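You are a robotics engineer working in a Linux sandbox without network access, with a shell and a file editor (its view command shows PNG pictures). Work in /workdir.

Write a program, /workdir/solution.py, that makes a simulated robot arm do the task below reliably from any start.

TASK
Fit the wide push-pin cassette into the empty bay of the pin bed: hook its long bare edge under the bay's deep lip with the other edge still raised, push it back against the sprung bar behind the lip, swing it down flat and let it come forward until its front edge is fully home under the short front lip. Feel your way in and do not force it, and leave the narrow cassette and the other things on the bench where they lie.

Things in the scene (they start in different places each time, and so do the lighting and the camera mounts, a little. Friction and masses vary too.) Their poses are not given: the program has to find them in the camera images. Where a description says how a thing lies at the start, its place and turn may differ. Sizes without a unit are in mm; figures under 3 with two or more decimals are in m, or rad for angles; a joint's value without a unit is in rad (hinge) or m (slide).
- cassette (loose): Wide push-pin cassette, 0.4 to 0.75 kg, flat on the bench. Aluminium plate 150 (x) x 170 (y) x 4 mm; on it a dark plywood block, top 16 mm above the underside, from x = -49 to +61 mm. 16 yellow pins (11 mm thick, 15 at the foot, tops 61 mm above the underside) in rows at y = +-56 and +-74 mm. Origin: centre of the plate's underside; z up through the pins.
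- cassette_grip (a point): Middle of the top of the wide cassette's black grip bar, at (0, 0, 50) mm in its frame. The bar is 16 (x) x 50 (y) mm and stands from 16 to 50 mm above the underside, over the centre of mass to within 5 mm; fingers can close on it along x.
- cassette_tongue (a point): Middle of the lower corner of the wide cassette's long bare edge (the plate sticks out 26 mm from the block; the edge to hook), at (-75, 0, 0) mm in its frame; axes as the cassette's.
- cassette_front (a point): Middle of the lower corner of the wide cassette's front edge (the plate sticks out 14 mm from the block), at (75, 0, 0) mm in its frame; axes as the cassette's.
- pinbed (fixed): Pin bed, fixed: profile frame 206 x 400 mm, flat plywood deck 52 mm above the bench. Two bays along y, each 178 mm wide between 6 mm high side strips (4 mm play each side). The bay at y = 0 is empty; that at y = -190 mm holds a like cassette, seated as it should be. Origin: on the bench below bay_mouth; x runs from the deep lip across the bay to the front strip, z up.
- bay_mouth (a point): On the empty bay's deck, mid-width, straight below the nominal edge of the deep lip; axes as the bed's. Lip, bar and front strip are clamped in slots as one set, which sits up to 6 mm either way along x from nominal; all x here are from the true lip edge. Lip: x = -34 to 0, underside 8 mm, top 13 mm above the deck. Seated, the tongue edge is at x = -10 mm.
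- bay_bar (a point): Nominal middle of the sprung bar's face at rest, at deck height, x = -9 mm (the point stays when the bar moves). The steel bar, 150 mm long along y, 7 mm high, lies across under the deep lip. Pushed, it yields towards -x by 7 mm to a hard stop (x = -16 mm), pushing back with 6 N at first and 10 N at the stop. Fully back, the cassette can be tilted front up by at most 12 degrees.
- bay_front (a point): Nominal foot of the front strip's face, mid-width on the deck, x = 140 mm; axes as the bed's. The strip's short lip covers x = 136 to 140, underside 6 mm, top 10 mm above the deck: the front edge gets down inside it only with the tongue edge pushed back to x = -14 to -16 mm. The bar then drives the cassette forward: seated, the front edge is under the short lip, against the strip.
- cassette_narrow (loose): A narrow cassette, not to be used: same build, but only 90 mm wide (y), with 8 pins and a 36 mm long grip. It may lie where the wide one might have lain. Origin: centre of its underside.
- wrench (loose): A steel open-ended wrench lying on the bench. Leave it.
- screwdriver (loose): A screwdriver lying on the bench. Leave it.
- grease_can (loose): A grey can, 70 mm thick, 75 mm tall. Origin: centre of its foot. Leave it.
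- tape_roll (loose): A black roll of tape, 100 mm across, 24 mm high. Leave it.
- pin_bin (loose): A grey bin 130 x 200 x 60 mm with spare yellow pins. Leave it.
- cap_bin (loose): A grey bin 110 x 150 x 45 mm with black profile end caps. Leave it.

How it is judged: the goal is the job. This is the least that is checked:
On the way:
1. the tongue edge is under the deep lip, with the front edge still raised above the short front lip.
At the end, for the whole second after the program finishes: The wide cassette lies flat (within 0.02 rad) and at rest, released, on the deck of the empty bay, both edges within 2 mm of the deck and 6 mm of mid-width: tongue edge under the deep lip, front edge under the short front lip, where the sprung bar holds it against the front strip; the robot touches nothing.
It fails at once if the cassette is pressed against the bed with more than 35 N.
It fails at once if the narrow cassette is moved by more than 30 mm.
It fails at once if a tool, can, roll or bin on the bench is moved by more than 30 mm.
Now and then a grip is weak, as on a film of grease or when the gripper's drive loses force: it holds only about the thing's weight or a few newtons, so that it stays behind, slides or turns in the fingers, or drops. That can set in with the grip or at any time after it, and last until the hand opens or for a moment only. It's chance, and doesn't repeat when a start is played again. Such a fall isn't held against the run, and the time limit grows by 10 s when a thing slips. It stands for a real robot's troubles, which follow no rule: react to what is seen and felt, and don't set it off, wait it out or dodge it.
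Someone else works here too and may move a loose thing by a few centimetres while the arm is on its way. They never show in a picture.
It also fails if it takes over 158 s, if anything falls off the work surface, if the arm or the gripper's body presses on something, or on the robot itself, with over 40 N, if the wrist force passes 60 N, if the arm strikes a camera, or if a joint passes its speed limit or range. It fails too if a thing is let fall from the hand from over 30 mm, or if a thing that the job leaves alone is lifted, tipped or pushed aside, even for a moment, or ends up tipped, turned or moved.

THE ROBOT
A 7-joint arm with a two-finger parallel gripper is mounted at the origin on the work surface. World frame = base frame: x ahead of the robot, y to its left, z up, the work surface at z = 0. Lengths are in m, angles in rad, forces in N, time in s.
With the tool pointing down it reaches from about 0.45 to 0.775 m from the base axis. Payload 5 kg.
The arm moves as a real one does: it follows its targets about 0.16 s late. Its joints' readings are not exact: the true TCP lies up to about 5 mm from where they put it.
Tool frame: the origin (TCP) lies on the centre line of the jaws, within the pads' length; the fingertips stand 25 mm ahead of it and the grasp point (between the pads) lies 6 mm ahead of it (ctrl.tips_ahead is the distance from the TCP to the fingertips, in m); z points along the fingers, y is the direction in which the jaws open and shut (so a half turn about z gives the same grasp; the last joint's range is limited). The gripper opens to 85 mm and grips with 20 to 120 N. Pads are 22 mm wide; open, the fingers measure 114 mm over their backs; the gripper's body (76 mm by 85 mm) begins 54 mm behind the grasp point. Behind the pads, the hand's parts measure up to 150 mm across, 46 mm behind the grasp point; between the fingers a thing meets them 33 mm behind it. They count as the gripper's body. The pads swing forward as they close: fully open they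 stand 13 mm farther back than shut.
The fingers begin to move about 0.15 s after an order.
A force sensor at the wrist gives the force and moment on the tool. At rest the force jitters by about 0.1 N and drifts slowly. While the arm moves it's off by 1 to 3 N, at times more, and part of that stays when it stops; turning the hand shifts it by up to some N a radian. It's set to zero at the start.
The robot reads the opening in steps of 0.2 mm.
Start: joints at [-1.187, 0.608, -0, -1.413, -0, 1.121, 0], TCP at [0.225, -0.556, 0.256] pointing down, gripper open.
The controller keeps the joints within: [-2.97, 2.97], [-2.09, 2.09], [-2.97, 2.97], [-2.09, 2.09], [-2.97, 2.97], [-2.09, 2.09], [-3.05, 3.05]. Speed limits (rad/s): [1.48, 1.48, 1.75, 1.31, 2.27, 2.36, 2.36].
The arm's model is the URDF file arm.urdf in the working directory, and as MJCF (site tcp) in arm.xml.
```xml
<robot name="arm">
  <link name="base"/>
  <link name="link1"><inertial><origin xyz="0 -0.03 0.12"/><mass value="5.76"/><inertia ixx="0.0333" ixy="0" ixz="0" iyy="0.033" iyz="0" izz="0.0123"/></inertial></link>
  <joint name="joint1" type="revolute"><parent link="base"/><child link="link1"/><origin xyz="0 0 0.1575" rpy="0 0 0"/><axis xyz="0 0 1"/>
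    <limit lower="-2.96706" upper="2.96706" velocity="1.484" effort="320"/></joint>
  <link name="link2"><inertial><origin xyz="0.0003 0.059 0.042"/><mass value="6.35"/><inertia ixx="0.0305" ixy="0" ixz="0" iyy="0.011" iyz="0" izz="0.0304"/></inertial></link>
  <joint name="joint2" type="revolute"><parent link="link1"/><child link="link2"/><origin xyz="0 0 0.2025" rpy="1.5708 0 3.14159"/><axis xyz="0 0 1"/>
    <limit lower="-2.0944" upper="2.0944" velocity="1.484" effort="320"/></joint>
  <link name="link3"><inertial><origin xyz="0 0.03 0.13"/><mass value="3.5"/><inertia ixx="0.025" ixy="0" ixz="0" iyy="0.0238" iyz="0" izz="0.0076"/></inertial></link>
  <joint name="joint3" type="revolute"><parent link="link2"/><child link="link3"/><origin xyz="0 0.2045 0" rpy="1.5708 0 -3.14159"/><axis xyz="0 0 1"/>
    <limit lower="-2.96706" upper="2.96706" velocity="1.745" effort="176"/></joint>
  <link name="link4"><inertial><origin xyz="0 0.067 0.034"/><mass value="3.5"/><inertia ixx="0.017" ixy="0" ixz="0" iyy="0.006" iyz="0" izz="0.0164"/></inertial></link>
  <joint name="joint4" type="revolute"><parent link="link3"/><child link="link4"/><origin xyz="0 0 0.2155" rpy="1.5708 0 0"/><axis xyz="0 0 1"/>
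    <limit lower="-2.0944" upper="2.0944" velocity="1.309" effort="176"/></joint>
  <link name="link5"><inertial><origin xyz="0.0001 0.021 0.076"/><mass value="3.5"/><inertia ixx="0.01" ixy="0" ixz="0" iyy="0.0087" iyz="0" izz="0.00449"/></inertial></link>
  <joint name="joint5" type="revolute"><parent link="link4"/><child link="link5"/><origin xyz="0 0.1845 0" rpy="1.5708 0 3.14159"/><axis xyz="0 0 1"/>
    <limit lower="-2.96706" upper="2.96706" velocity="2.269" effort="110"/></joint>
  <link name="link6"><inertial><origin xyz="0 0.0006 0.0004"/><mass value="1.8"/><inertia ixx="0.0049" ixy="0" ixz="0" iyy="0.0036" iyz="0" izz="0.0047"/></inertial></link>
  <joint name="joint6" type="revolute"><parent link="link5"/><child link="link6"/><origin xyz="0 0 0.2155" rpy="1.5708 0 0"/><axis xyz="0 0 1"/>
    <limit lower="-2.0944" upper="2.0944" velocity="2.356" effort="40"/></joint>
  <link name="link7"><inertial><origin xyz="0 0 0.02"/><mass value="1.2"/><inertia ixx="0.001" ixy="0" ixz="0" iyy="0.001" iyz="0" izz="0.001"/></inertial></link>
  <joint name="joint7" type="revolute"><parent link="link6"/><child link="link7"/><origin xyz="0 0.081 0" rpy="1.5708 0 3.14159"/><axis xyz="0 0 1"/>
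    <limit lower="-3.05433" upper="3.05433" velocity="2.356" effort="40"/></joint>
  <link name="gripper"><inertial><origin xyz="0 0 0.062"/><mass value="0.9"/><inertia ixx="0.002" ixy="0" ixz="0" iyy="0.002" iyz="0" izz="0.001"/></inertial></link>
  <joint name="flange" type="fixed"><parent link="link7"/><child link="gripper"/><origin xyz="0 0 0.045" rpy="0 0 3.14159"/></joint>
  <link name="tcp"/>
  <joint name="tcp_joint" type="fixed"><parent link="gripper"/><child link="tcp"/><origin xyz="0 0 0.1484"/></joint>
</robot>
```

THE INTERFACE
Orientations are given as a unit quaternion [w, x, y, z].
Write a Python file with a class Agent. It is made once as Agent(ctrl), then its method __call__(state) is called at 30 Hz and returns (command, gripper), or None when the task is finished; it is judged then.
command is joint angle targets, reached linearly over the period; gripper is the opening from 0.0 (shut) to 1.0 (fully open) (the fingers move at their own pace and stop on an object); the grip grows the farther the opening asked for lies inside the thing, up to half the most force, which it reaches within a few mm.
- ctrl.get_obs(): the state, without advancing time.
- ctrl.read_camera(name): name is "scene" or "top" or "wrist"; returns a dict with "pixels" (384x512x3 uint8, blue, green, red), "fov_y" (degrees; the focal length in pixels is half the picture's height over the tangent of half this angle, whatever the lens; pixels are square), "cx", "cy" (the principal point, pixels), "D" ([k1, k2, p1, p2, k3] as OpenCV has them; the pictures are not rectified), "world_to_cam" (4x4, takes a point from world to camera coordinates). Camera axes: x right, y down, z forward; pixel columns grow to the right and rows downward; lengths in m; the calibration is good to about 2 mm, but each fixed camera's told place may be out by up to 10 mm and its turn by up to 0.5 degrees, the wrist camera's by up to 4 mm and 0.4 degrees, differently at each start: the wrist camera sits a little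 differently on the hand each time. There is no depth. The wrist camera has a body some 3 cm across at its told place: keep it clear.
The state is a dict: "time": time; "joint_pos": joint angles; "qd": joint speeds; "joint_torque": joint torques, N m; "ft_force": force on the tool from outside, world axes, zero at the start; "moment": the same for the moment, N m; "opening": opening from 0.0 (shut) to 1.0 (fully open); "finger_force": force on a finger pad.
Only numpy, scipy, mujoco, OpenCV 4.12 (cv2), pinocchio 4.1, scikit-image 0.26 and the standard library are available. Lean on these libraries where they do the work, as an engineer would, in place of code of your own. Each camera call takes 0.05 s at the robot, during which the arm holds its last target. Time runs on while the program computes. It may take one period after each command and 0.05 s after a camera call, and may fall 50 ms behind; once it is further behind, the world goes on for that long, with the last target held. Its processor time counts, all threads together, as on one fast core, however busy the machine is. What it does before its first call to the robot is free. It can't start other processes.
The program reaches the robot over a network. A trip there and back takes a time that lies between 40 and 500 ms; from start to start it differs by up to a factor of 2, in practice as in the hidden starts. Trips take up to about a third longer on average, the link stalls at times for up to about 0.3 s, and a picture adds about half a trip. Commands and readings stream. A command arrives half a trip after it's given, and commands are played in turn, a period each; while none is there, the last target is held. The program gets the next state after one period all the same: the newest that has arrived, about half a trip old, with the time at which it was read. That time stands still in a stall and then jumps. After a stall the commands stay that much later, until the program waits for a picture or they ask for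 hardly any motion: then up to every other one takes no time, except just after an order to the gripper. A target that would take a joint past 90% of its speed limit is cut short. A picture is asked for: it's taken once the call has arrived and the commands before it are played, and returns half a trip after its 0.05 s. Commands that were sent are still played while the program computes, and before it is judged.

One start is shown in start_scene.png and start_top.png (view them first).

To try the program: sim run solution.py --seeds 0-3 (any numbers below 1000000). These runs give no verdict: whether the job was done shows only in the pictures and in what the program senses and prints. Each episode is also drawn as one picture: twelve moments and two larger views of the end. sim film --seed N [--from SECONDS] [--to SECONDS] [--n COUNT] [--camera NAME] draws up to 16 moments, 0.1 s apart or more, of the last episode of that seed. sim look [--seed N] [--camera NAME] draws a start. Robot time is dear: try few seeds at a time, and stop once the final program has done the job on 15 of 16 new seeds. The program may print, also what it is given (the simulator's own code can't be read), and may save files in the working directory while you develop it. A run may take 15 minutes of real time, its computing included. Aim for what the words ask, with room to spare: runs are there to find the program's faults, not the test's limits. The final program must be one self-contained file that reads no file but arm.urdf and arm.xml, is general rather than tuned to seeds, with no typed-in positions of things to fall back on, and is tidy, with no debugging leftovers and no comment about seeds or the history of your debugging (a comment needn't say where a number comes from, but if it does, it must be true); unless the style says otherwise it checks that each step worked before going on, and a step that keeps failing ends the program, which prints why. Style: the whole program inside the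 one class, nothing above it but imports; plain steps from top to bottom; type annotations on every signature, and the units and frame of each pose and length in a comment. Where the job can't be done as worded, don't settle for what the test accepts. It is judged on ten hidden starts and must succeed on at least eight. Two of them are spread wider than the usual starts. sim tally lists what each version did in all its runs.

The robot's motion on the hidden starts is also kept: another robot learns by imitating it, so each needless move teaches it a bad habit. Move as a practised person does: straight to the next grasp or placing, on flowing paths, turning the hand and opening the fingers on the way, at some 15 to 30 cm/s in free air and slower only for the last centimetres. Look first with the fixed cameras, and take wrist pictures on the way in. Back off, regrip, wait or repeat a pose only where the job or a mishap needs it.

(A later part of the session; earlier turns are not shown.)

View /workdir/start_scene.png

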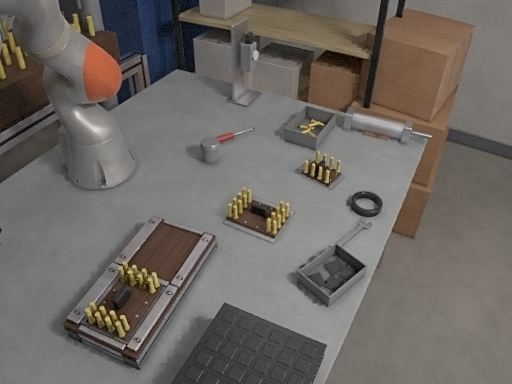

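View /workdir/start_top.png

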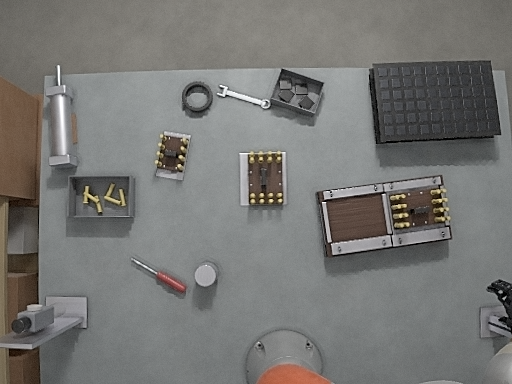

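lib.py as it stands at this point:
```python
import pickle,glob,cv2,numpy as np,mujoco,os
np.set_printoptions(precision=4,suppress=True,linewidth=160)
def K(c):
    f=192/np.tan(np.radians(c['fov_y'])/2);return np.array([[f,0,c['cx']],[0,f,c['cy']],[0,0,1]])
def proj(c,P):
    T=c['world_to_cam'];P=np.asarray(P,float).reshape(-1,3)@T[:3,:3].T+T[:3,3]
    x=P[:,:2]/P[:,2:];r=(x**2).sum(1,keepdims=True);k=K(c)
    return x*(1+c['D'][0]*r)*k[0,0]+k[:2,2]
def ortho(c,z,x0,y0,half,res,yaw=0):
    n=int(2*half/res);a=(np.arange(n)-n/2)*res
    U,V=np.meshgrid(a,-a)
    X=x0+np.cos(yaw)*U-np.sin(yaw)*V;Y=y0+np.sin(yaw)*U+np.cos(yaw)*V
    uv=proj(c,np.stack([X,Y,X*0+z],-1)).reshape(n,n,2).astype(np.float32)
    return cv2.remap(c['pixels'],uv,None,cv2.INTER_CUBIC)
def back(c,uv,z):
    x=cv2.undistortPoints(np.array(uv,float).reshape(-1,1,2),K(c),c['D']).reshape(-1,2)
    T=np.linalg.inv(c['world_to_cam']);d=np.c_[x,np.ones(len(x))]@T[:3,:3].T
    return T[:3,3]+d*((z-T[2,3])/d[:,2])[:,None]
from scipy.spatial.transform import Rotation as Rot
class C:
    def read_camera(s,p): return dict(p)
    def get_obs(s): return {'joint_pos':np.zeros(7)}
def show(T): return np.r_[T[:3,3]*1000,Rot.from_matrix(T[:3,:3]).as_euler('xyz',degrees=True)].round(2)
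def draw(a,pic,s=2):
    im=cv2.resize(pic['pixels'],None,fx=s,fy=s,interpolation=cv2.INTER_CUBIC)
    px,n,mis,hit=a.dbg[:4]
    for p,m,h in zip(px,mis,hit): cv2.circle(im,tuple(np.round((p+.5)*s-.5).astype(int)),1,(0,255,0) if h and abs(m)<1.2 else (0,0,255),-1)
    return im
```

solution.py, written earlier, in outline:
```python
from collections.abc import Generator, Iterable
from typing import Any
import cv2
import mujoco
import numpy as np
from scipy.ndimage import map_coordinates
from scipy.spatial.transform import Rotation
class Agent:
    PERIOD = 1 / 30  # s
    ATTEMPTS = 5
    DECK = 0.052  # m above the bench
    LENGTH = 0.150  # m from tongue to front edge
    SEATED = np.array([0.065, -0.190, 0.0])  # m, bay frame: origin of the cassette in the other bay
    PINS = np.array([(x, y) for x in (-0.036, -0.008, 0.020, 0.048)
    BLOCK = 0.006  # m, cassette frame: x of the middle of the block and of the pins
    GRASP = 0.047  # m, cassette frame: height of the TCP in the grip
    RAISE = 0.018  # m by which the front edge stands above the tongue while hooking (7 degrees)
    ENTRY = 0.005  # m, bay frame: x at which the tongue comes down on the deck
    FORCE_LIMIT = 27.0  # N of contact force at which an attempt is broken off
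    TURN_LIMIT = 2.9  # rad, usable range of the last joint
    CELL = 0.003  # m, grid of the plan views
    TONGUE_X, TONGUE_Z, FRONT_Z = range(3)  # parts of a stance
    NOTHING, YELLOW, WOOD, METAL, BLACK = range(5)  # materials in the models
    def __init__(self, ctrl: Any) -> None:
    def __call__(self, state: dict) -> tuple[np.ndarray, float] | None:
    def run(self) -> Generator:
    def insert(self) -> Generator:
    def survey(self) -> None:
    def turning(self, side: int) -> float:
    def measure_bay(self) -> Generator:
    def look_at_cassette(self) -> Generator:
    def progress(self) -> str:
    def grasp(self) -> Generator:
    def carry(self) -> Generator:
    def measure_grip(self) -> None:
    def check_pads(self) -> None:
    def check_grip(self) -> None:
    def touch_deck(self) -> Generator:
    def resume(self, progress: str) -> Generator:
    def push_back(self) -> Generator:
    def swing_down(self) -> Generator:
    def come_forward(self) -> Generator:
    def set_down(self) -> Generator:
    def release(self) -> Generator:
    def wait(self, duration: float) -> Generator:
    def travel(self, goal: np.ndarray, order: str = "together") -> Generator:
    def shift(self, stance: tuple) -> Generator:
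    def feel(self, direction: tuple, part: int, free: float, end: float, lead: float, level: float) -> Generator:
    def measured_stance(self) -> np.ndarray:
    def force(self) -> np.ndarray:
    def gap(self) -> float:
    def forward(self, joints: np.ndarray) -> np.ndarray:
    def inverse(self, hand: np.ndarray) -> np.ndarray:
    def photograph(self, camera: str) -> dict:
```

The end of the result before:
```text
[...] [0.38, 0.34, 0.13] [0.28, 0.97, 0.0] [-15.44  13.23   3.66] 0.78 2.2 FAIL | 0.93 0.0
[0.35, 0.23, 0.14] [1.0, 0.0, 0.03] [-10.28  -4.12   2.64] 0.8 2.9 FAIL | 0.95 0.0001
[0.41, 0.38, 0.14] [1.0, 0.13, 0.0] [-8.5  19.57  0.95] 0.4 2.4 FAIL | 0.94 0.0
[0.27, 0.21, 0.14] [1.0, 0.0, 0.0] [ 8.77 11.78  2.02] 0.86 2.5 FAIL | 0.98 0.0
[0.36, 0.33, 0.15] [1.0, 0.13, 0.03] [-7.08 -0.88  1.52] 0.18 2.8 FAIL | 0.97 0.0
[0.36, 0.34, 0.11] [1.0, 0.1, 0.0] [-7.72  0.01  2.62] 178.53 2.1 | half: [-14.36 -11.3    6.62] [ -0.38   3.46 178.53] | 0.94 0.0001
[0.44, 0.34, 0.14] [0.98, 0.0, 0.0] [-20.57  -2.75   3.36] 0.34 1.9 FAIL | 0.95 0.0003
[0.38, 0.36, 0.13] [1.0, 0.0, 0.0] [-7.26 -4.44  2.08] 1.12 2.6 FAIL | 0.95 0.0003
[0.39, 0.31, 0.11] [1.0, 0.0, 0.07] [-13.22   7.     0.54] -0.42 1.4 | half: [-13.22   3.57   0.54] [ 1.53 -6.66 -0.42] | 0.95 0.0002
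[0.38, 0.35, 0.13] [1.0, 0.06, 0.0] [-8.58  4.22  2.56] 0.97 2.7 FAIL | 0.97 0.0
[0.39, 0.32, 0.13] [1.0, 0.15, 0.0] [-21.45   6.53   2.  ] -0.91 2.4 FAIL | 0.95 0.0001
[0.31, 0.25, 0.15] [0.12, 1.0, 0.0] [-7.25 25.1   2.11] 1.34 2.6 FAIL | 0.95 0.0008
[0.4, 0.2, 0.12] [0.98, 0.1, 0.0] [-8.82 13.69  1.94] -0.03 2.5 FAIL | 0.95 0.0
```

```bash
cd /workdir; cat > t6.py <<'E'
from lib import *
import solution
class C2(C):
    def read_camera(s,n): return s.p
a=solution.Agent(C2());ims=[]
for f in sorted(glob.glob('data/run_*')):
    P,L=pickle.load(open(f,'rb'));a.ctrl.p=P[0][0];p=a.photograph('top');cas=P[3][4]
    s,T=a.find_pins(p,a.pose((cas[0,3],cas[1,3],0)),.06,1)[0]
    U,sh=a.fit_cassette(p,T,(0.01, 0.01, 0.002, 0.003, 0.003, 0.1))
    if s<.22 or sh<.8:
        print(f,round(s,2),round(sh,2),show(np.linalg.inv(T)@U),show(cas)[5],show(T)[5])
        c=a.project(p,U[:3,3]).astype(int);k=6
        im=cv2.resize(p['pixels'][c[1]-40:c[1]+40,c[0]-40:c[0]+40],None,fx=k,fy=k,interpolation=cv2.INTER_CUBIC)
        pts=a.project(p,a.apply(U,a.outline(p,a.cassette_solids,U)[0]))
        for q in pts: cv2.circle(im,tuple(((q-c+40+.5)*k).astype(int)),1,(0,0,255),-1)
        m=cv2.resize(p['pins'][c[1]-40:c[1]+40,c[0]-40:c[0]+40],None,fx=k,fy=k)
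        ims.append(np.vstack([im,cv2.cvtColor((m*255).astype(np.uint8),cv2.COLOR_GRAY2BGR)]))
cv2.imwrite('pics/a.png',np.hstack(ims[:5]))
E
python t6.py
```

View /workdir/pics/a.png

```text
data/run_23be7f8e.pkl 0.17 0.41 [ 5.81 -4.17  0.06  0.    0.   -1.05] 7.69 12.0
data/run_47a9ed7d.pkl 0.17 0.97 [ 7.    2.56 -0.08 -0.01  0.01 -0.24] 2.54 4.0
data/run_62f97142.pkl 0.35 0.46 [ 6.31  1.59 -0.05 -0.   -0.   -1.62] -162.35 16.0
data/run_79d3de48.pkl 0.19 0.91 [ 2.98  6.69 -0.05 -0.    0.   -1.71] -14.07 -12.0
data/run_7b01d7d1.pkl 0.22 0.97 [-1.02  6.12 -0.08 -0.   -0.   -1.28] -61.44 -60.0
data/run_89c0618d.pkl 0.38 0.29 [ 7.3   3.91 -0.05 -0.   -0.    1.05] -32.5 -32.0
data/run_abb8dd12.pkl 0.21 0.95 [-1.92 -7.88 -0.05  0.   -0.01 -0.59] 74.81 76.0
data/run_b5c206e6.pkl 0.35 0.79 [ 9.51  2.64  0.03 -0.    0.    1.18] 129.57 -52.0
data/run_ef25604c.pkl 0.31 0.62 [-5.78  2.46  0.03 -0.   -0.    3.44] -75.0 -76.0
data/run_f04036ac.pkl 0.2 0.95 [ 4.6  -8.05  0.    0.    0.01 -1.95] 41.84 44.0
```

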